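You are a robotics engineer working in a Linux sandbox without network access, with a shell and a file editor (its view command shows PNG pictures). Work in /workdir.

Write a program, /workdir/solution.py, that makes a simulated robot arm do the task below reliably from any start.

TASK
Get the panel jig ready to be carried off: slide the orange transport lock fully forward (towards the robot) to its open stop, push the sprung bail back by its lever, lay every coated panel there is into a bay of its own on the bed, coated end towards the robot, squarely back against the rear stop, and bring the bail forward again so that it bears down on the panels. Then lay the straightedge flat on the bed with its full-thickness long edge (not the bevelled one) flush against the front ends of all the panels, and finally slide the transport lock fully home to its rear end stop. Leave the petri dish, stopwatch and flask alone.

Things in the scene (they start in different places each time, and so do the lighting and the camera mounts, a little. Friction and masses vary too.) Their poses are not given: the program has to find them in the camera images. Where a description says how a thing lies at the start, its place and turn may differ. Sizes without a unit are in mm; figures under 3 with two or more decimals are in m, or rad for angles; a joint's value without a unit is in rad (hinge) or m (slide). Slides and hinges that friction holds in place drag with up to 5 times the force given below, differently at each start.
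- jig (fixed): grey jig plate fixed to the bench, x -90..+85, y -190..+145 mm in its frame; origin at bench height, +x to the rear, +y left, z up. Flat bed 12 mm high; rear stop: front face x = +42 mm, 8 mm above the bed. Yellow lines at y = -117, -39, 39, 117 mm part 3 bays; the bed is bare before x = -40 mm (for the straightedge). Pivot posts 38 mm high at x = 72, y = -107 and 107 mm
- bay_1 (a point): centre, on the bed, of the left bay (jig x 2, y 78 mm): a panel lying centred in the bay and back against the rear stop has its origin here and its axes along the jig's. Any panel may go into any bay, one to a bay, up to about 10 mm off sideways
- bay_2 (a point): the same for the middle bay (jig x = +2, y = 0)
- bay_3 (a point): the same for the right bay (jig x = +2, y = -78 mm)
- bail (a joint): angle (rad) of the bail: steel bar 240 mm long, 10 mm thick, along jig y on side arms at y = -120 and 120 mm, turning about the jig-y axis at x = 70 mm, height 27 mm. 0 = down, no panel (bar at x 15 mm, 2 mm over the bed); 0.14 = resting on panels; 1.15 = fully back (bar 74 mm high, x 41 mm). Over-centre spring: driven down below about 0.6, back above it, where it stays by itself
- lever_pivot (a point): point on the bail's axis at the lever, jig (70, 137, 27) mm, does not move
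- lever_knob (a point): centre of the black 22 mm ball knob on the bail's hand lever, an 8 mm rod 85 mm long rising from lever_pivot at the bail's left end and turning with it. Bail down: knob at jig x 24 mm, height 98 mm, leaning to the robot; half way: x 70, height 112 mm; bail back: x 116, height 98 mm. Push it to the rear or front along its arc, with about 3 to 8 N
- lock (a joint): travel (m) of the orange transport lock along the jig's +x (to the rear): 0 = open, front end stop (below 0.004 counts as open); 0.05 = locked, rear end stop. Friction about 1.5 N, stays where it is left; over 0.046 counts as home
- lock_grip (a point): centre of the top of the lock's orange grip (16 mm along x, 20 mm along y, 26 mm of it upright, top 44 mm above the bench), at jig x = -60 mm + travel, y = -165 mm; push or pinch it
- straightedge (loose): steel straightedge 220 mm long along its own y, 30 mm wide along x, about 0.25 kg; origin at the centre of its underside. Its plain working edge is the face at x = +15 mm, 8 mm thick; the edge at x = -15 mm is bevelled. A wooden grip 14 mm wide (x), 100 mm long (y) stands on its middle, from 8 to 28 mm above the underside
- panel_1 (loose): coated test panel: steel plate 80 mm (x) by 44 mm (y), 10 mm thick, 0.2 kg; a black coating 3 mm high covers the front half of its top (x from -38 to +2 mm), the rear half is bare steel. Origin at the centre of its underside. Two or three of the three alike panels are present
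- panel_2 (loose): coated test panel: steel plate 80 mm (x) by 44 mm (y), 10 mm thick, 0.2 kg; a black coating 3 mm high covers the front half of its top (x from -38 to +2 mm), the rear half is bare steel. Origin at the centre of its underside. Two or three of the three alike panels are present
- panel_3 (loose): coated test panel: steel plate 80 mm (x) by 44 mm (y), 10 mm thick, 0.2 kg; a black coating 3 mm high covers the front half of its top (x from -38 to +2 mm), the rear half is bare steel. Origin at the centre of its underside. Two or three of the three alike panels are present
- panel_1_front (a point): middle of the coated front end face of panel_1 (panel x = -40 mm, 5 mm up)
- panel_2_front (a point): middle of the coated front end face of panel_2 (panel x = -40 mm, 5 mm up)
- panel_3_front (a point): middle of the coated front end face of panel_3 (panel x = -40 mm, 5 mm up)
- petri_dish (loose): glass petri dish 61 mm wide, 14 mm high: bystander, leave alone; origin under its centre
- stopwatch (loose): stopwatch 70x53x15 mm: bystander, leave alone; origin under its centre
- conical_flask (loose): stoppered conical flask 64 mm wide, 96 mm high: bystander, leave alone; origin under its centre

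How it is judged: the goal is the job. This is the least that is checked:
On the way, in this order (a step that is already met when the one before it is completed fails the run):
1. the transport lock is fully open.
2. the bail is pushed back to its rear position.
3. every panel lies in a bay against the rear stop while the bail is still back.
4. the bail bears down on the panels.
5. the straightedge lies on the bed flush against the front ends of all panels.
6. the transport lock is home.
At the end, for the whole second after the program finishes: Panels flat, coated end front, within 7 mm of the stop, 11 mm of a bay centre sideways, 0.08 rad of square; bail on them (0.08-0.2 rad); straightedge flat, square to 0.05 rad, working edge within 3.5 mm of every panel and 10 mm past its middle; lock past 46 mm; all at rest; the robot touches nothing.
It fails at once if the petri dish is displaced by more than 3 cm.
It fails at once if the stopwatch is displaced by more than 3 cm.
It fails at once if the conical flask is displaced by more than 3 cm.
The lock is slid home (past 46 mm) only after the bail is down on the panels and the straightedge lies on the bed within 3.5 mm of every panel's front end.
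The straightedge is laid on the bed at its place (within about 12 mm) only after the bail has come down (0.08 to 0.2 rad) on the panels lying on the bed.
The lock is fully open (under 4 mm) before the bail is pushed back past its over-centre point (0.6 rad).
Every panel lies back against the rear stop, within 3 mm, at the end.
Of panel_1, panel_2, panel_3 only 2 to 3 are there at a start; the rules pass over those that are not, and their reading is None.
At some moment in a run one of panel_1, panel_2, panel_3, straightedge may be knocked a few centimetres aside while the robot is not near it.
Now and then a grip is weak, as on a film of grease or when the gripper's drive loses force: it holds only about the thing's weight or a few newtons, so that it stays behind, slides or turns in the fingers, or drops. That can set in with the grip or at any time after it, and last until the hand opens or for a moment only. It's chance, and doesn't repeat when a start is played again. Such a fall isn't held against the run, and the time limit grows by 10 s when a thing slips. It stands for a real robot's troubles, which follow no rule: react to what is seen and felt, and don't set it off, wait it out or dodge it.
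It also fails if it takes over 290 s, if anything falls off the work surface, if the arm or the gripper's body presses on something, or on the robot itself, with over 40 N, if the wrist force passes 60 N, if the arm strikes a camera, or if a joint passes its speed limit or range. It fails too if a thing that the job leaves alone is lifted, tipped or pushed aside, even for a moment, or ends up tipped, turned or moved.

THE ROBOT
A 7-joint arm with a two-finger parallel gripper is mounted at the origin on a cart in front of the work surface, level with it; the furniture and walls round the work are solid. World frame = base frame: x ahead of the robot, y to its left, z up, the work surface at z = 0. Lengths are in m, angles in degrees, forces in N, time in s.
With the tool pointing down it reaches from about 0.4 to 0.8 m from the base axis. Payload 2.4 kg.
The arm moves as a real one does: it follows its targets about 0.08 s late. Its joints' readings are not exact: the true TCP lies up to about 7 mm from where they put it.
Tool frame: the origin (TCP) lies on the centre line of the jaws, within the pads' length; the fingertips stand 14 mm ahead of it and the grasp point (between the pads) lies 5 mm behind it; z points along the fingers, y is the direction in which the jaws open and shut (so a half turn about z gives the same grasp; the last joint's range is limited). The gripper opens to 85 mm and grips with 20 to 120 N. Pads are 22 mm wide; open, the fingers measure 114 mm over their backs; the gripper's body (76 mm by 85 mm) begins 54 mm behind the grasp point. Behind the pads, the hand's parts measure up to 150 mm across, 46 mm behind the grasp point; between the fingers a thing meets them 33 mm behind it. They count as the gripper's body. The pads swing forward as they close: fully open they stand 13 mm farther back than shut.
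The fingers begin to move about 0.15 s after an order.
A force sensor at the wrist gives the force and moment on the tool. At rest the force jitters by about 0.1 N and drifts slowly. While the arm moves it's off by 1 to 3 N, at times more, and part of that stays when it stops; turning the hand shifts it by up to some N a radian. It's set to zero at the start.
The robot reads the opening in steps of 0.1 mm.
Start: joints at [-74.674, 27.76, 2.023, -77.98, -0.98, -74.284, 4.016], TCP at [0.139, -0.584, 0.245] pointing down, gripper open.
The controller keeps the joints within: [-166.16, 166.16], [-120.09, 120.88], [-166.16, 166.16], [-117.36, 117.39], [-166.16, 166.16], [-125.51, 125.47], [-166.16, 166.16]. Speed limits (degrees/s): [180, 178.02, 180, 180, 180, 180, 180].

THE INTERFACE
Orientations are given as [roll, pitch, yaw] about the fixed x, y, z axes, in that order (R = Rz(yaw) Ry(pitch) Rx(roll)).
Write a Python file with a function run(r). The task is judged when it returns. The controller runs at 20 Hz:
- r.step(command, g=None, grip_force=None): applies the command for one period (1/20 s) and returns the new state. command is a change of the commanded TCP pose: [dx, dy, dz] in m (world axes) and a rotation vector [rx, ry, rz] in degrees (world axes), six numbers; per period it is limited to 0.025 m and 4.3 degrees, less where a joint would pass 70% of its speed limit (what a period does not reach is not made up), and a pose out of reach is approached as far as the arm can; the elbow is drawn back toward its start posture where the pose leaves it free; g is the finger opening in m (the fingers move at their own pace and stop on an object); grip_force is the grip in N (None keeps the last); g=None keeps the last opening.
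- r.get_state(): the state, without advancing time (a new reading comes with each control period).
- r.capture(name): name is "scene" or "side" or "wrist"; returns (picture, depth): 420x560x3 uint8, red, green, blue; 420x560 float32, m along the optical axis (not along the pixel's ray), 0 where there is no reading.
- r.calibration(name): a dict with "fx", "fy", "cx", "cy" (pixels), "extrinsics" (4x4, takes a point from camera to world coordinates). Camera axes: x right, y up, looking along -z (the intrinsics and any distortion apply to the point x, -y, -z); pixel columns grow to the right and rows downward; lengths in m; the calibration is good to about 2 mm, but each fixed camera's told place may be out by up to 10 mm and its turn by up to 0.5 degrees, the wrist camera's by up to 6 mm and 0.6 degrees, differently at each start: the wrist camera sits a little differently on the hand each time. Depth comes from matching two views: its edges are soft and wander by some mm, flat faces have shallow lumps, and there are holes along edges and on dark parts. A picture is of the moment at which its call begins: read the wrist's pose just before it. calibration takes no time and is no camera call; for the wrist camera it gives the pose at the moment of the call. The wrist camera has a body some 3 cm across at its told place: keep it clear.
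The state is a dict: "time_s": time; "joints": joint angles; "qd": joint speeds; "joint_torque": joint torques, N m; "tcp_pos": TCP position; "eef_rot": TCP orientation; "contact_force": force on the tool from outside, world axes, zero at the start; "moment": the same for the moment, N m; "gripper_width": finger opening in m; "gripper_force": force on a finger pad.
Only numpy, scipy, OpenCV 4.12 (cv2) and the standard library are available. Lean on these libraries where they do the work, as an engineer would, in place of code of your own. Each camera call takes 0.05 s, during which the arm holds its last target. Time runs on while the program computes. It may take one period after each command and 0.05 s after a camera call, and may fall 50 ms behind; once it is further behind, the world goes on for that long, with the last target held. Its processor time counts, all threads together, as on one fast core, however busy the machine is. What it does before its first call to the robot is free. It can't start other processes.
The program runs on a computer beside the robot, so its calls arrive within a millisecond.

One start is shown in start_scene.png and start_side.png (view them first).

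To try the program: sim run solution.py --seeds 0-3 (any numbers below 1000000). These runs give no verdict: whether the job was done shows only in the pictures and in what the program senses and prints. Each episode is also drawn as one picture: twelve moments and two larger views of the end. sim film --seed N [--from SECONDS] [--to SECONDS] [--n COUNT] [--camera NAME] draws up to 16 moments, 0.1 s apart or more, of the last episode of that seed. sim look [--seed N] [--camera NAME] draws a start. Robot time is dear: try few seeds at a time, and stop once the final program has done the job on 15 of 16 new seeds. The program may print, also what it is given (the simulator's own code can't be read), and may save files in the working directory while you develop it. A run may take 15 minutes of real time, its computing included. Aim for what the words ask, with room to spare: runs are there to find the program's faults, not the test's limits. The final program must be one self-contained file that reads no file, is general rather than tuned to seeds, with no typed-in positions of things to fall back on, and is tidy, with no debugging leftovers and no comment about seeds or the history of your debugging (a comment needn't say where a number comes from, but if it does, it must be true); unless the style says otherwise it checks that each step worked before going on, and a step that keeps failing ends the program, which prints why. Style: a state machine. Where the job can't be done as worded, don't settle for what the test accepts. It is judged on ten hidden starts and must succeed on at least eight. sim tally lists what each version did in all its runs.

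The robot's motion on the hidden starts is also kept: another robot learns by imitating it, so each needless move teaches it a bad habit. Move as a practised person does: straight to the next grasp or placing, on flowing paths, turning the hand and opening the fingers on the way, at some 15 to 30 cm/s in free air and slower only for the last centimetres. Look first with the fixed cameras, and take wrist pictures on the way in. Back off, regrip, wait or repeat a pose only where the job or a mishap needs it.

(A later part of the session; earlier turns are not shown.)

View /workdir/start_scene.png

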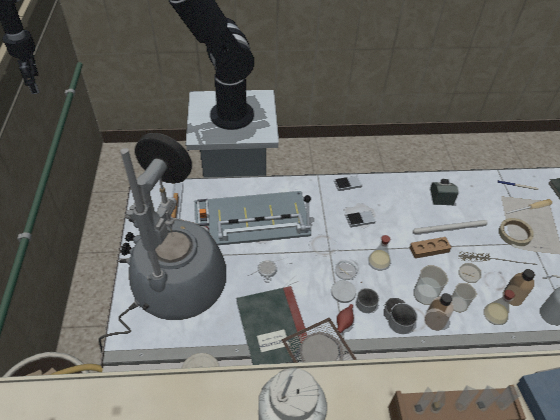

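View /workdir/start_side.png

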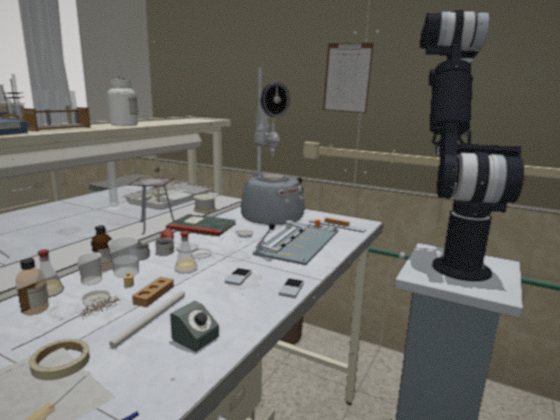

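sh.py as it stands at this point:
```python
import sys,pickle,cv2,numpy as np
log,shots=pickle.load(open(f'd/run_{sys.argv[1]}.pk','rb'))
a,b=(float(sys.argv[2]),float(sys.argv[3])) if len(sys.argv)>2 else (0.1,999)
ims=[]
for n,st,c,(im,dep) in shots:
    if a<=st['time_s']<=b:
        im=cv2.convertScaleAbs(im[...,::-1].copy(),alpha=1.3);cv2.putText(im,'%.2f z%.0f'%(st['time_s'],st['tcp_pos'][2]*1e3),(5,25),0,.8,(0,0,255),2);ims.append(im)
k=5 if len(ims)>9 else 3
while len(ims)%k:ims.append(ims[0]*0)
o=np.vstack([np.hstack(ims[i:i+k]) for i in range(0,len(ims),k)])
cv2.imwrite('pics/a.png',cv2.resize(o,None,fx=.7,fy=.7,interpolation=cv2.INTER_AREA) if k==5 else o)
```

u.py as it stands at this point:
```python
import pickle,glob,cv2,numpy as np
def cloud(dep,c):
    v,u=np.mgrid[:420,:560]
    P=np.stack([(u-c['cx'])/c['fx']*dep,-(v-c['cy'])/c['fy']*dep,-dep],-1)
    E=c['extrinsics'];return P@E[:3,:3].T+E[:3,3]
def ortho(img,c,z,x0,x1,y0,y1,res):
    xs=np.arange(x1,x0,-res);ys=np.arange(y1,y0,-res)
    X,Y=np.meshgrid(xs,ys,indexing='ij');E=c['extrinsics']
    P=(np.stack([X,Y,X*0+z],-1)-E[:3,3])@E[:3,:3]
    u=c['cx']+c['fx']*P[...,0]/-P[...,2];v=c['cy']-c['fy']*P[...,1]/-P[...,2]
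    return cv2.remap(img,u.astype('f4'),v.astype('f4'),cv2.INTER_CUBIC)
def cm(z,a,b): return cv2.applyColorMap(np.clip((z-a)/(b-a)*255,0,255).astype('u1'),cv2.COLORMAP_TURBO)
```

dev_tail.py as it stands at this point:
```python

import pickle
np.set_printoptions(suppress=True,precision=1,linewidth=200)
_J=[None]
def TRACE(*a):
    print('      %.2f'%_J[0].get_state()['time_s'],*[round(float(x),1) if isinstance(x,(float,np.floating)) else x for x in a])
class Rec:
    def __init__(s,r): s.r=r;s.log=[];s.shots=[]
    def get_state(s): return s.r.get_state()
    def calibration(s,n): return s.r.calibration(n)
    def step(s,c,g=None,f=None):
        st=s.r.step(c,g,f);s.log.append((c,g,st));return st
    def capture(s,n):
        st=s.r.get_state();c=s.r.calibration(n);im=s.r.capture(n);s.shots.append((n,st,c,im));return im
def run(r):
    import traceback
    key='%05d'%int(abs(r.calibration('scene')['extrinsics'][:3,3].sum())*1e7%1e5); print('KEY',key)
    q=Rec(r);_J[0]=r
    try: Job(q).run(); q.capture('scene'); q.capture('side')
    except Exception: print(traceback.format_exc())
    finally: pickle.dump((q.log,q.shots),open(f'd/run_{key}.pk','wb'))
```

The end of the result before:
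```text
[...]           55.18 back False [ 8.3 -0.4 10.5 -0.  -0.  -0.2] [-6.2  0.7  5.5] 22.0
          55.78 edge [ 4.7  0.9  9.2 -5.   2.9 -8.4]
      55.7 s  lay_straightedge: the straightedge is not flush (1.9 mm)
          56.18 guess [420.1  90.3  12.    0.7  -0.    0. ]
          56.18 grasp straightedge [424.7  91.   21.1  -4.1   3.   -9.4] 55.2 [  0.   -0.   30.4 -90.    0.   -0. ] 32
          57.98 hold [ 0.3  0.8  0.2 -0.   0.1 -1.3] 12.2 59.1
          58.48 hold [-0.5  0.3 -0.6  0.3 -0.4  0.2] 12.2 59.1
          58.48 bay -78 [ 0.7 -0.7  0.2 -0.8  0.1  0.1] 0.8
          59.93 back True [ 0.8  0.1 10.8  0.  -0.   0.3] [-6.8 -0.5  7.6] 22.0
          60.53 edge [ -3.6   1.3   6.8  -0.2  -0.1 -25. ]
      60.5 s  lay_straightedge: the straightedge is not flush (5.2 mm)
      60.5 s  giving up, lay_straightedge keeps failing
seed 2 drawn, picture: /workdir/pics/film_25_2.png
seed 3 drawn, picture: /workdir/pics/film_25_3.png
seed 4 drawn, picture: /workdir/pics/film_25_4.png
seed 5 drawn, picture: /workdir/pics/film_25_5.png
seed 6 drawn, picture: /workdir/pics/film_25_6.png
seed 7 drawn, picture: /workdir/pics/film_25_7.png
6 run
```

```bash
cd /workdir; wc -l p1.py p2.py; sim film --seed 6 --from 23.5 --to 29 --n 12 --camera scene;  sim film --seed 7 --from 31 --to 40 --n 12 --camera scene; sim film --seed 6 --from 27.5 --to 29.1 --n 6 --camera wrist; sim film --seed 7 --from 36 --to 40 --n 9 --camera wrist; python3 sh.py 63063 41 43.5; grep -E "down True" o.txt | tail -22
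```

```text
  483 p1.py
  648 p2.py
 1131 total
picture: /workdir/pics/part_0_6.png
picture: /workdir/pics/part_1_7.png
picture: /workdir/pics/part_2_6.png
picture: /workdir/pics/part_3_7.png
          34.62 down True [-2.8  1.   0.1  0.   0.2  0.2] [-2.9  1.1 13.8]
          47.98 down True [-5.  -0.   0.3 -0.   0.1  0.2] [-1.4  1.5 15.2]
          15.07 down True [-2.9 -0.6  0.   0.  -0.7  0.1] [-1.4  1.5 15.4]
          23.88 down True [-2.7 -0.1  0.1 -0.   0.3 -0.4] [-2.7  3.  17.6]
          34.73 down True [-5.  -0.3  0.4 -0.1  0.2 -0.3] [-1.4  3.9 22. ]
          15.80 down True [-2.9  0.2 -0.4  0.  -0.2 -0.1] [-0.8  1.5 16.9]
          23.95 down True [-3.7  0.1 -0.2  0.  -0.4 -0.2] [-2.5  0.1 11.8]
          31.90 down True [-3.2  0.7 -0.2 -0.   0.5 -0.2] [-2.1  1.2 15.4]
          43.30 down True [-5.1 -0.2 -0.4 -0.  -0.2  0.2] [-1.6  1.8 19.2]
          16.53 down True [-3.4 -0.4 -0.1 -0.   0.1 -0.3] [-3.7  1.5 16.3]
          27.08 down True [-3.7 -0.1 -0.1  0.  -0.2 -0. ] [-2.6 -1.   9.3]
          34.53 down True [-3.3 -0.  -0.  -0.   0.4 -0.4] [-6.3  0.6 22.7]
          45.78 down True [-5.  -0.2 -0.1 -0.1 -0.1  0. ] [-1.   1.2 13.5]
          17.46 down True [-3.2 -0.2 -0.1 -0.1 -0.1 -0.4] [-5.2  3.2 23.4]
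          21.66 down True [-2.8  0.1 -0.5  0.   0.2  0.1] [-1.2 -0.1  4.8]
          15.23 down True [-3.8 -0.2 -0.1  0.  -0.3  0.2] [-1.7  0.7  4.1]
          26.48 down True [-3.3  0.7  0.2  0.   0.4 -0.1] [-4.4  1.1 15.3]
          37.53 down True [-5.9 -2.4  9.  -0.1 -0.2  0.5] [-10.5  -1.1  54. ]
          42.88 down True [-5.3 -1.3  9.5 -0.   0.1  0.4] [-5.8 -1.3 37.5]
          48.23 down True [-5.1 -1.2  9.5 -0.1  0.2  0.2] [-6.5 -0.3 44.9]
          53.58 down True [-4.9 -1.3  9.   0.  -0.1 -0.3] [-4.8 -1.9 25.2]
          58.93 down True [-5.6 -0.2  8.6  0.  -0.1  0.1] [-2.3 -4.   6.6]
```

View /workdir/pics/part_0_6.png

View /workdir/pics/part_2_6.png

View /workdir/pics/part_3_7.png

View /workdir/pics/part_1_7.png

View /workdir/pics/a.png

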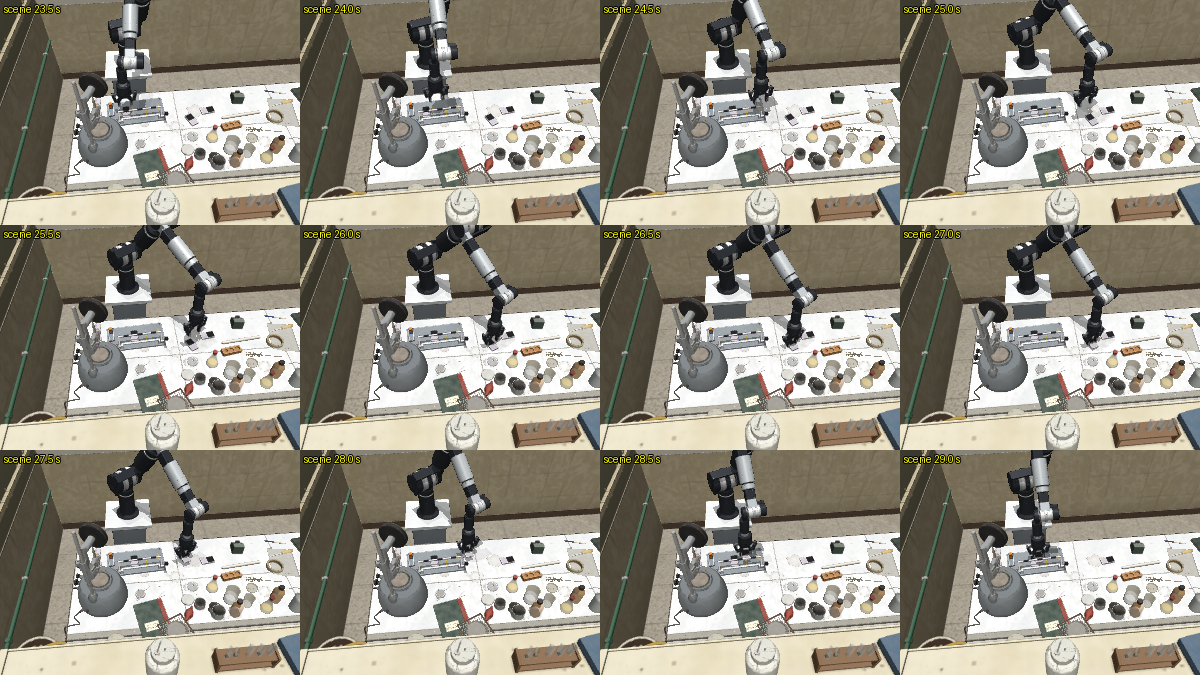

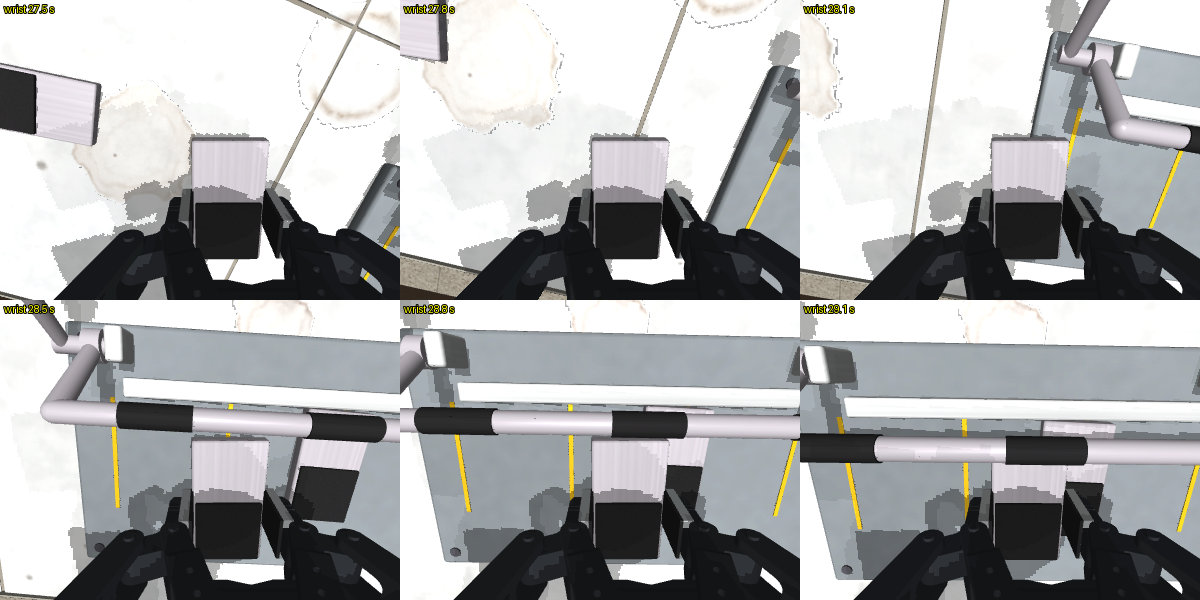

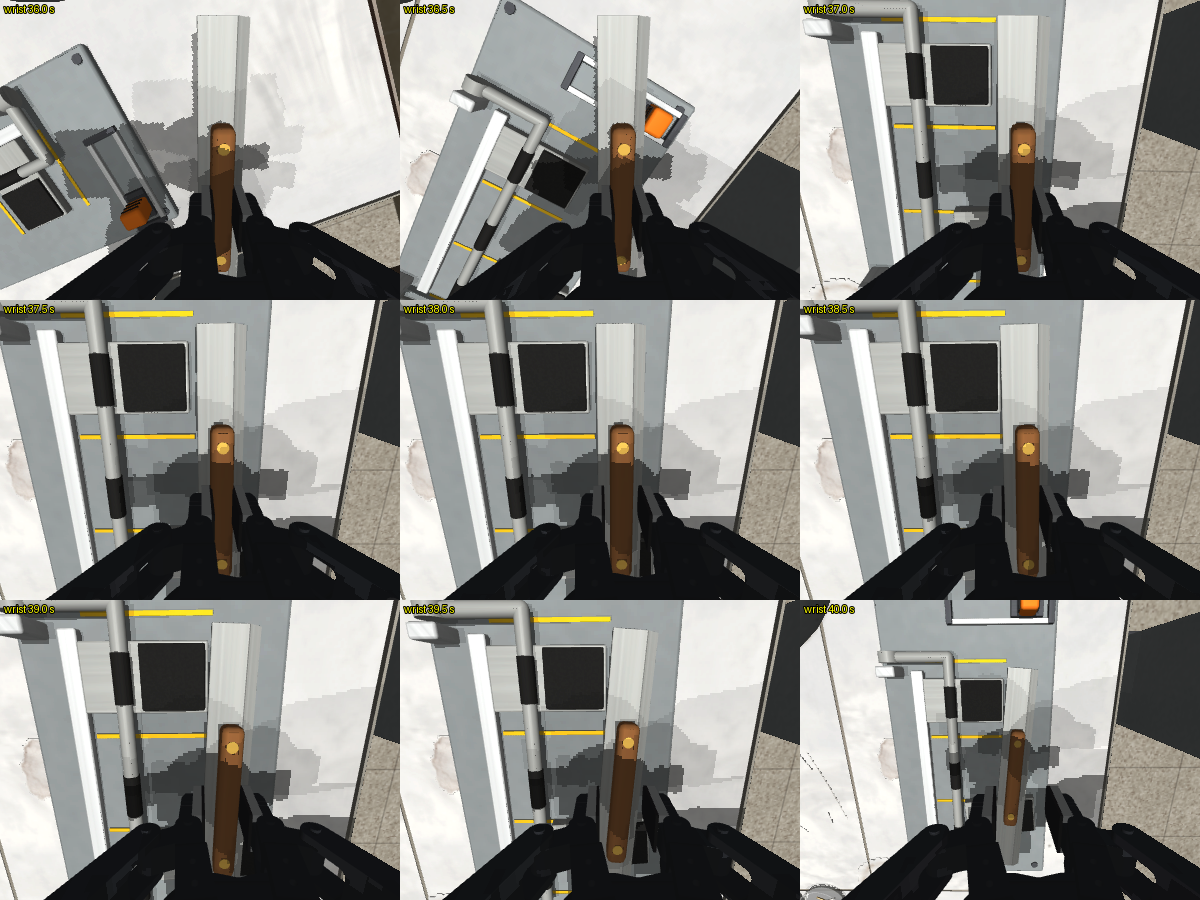

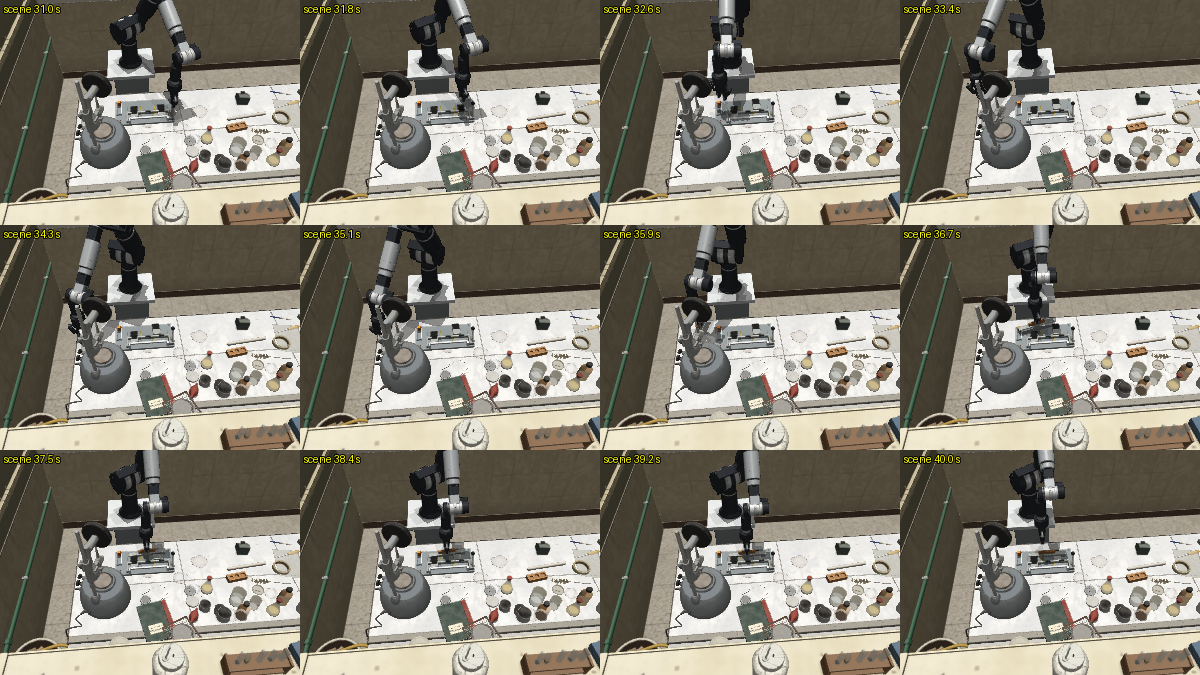

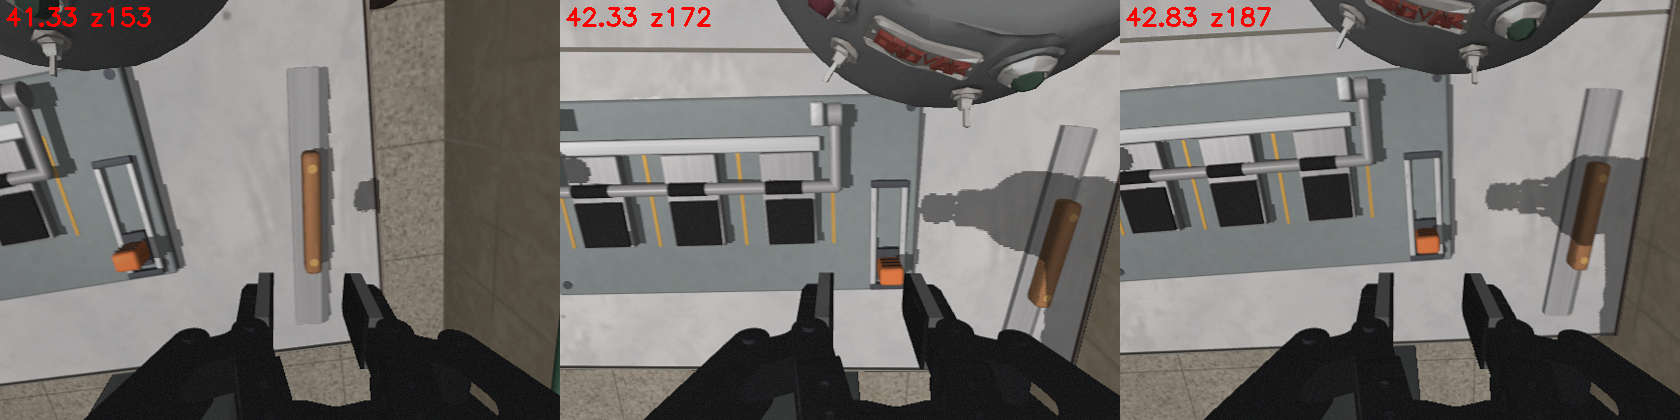

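```bash
cd /workdir; cat > t3.py <<'E'
exec(open('t1.py').read().split("D=[pickle")[0])
from scipy.spatial import cKDTree
out=[]
for key,j in (('63063',frame(500,50,0,1.7)),('42939',frame(437,-11,0,5.6)),('48442',frame(471,3,0,-4.5)),('33065',frame(501,61,0,2.8))):
    log,shots=pickle.load(open(f'd/run_{key}.pk','rb'))
    V=[View(*s[3],s[2],mm(s[2]['extrinsics'])) for s in shots if s[0]=='scene'];W=[View(*s[3],s[2],mm(s[2]['extrinsics'])) for s in shots if s[0]=='side']
    g=grid((-120,120,-200,300),20,2)
    a,b=V[0].rise(j,g),V[-1].rise(j,g);d=np.nan_to_num(b-a);print(V[0].floor,V[-1].floor)
    ds=cv2.blur(d,(7,7));print(key,'static noise',np.std(ds[:,180:200]),np.abs(ds[:,180:200]).max())
    from u import cm
    out.append(cv2.resize(np.hstack([cm(np.nan_to_num(x)[::-1,::-1],-25,25) for x in(a,b,ds)]),None,fx=2,fy=2))
    for U in (V,W):
        def sp(v):
            P=v.cloud(1);dd=np.nan_to_num(v.depth);return P[(cv2.morphologyEx(dd,cv2.MORPH_GRADIENT,np.ones((3,3)))<25)&(dd>0)]
        A=sp(U[0]);A=A[inside((520,850,-330,50),A)&(A[:,2]>60)];B=sp(U[-1]);B=B[inside((300,640,-330,80),B)&(B[:,2]>130)];t=cKDTree(A);dist,i=t.query(B)
        arm=B[dist>15];print('  tcp',log[-1][2]['tcp_pos']*1e3,'app minx by z',[(z,int(np.percentile(A[abs(A[:,2]-z)<25,0],.5))) for z in range(100,560,50) if (abs(A[:,2]-z)<25).sum()>5])
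        print('  arm maxx',[(z,int(np.percentile(arm[abs(arm[:,2]-z)<25,0],99))) for z in range(150,660,50) if (abs(arm[:,2]-z)<25).sum()>5])
cv2.imwrite('pics/a.png',np.vstack(out))
E
python3 t3.py 2>/dev/null; sim film --seed 2 --from 52 --to 54 --n 2 --camera side
```

View /workdir/pics/a.png

```text
1.2690133934434948 0.5379883192196742
63063 static noise 2.8372842864199788 14.127088470137304
  tcp [ 494.9 -116.4  138.8] app minx by z [(100, 643), (150, 627), (200, 783), (250, 711), (300, 692), (350, 695), (400, 695), (450, 682), (500, 686), (550, 778)]
  arm maxx [(200, 558), (300, 508), (350, 521), (400, 539), (450, 551), (500, 492), (550, 431), (600, 373)]
  tcp [ 494.9 -116.4  138.8] app minx by z [(100, 602), (150, 615), (300, 708), (350, 765), (400, 693), (450, 690), (500, 698)]
  arm maxx [(200, 544), (250, 523), (300, 519), (350, 516), (400, 548), (450, 551), (500, 480), (550, 417), (600, 365)]
-11.423779797542949 -11.382599303817212
42939 static noise 2.561093052347142 12.93226294212293
  tcp [ 444.3 -176.9  139.7] app minx by z [(100, 648), (150, 624), (200, 786), (250, 709), (300, 696), (350, 702), (400, 696), (450, 686), (500, 690)]
  arm maxx [(350, 471), (400, 474), (450, 517), (500, 458), (550, 398), (600, 351)]
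  tcp [ 444.3 -176.9  139.7] app minx by z [(100, 591), (150, 604), (300, 696), (350, 748), (400, 682), (450, 676), (500, 678)]
  arm maxx [(200, 437), (250, 457), (300, 458), (350, 454), (400, 462), (450, 505), (500, 450), (550, 381), (600, 332)]
6.923055422336205 6.102380439044278
48442 static noise 2.9174343439770607 6.03398663048228
  tcp [ 448.1 -159.9  141.1] app minx by z [(100, 649), (150, 616), (200, 779), (250, 696), (300, 684), (350, 692), (400, 700), (450, 682), (500, 682)]
  arm maxx [(300, 449), (350, 466), (400, 482), (450, 512), (500, 455), (550, 399), (600, 346)]
  tcp [ 448.1 -159.9  141.1] app minx by z [(100, 593), (150, 608), (300, 700), (350, 765), (400, 696), (450, 686), (500, 690)]
  arm maxx [(150, 637), (200, 505), (250, 486), (300, 464), (350, 453), (400, 471), (450, 515), (500, 451), (550, 382), (600, 334)]
-0.8901555783317676 -1.2945872170670016
33065 static noise 3.5168716507333624 15.128637332476014
  tcp [ 499.6 -104.5  140.1] app minx by z [(100, 650), (150, 627), (200, 674), (250, 712), (300, 710), (350, 708), (400, 704), (450, 689), (500, 689)]
  arm maxx [(200, 556), (300, 524), (350, 526), (400, 530), (450, 550), (500, 508), (550, 432), (600, 377)]
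  tcp [ 499.6 -104.5  140.1] app minx by z [(100, 585), (150, 599), (300, 689), (350, 746), (400, 679), (450, 674), (500, 682)]
  arm maxx [(150, 533), (200, 557), (250, 523), (300, 513), (350, 500), (400, 534), (450, 540), (500, 479), (550, 401), (600, 353)]
picture: /workdir/pics/part_4_2.png
```

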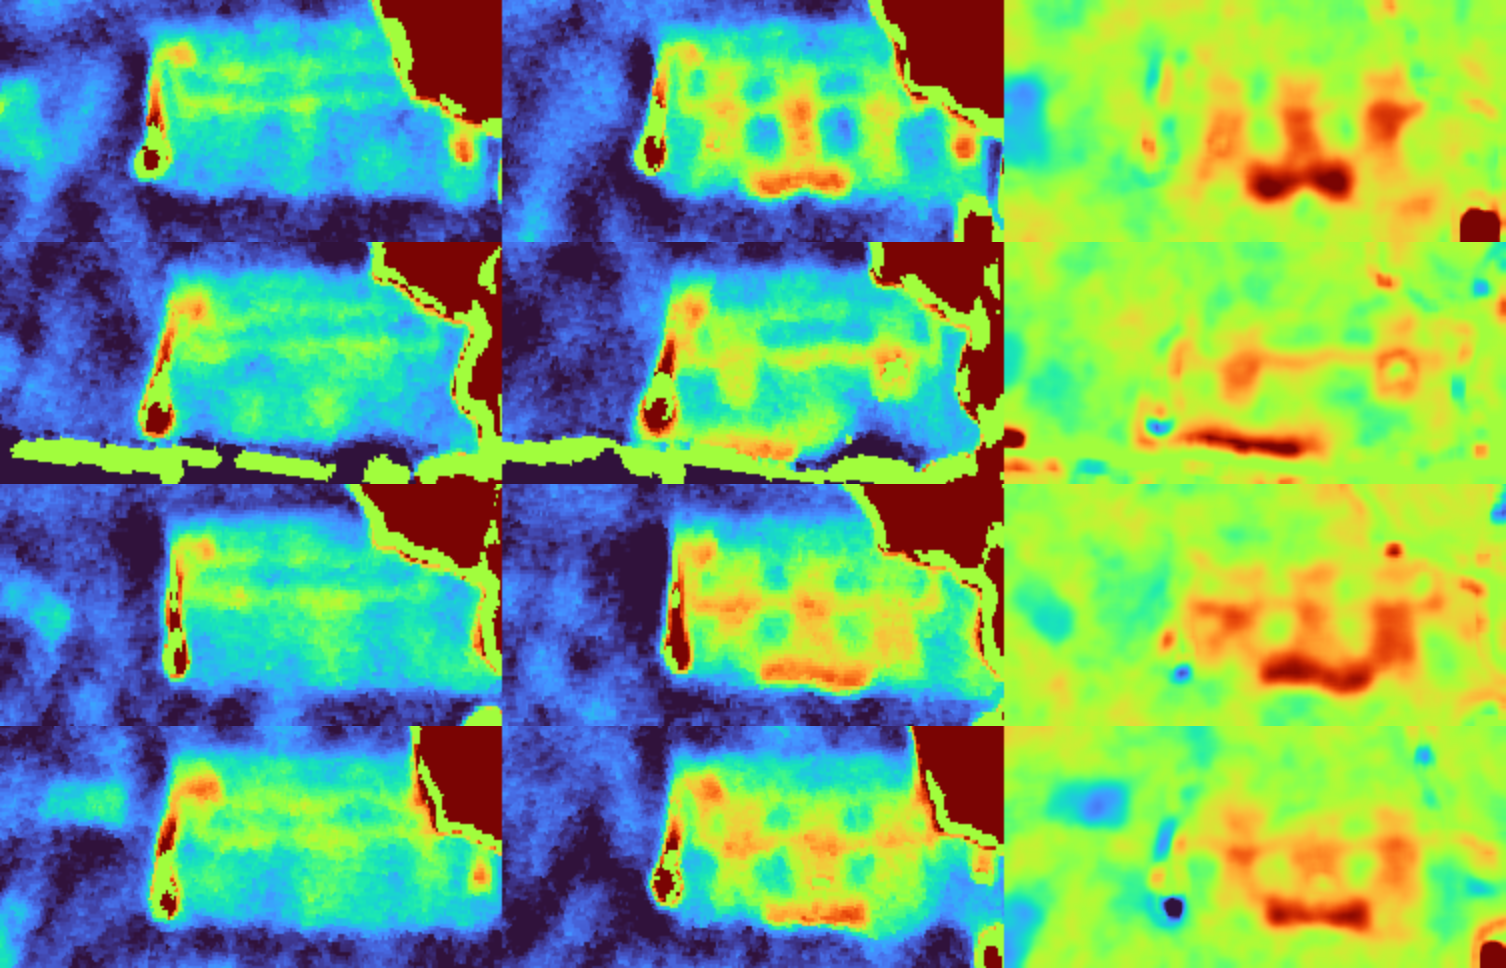

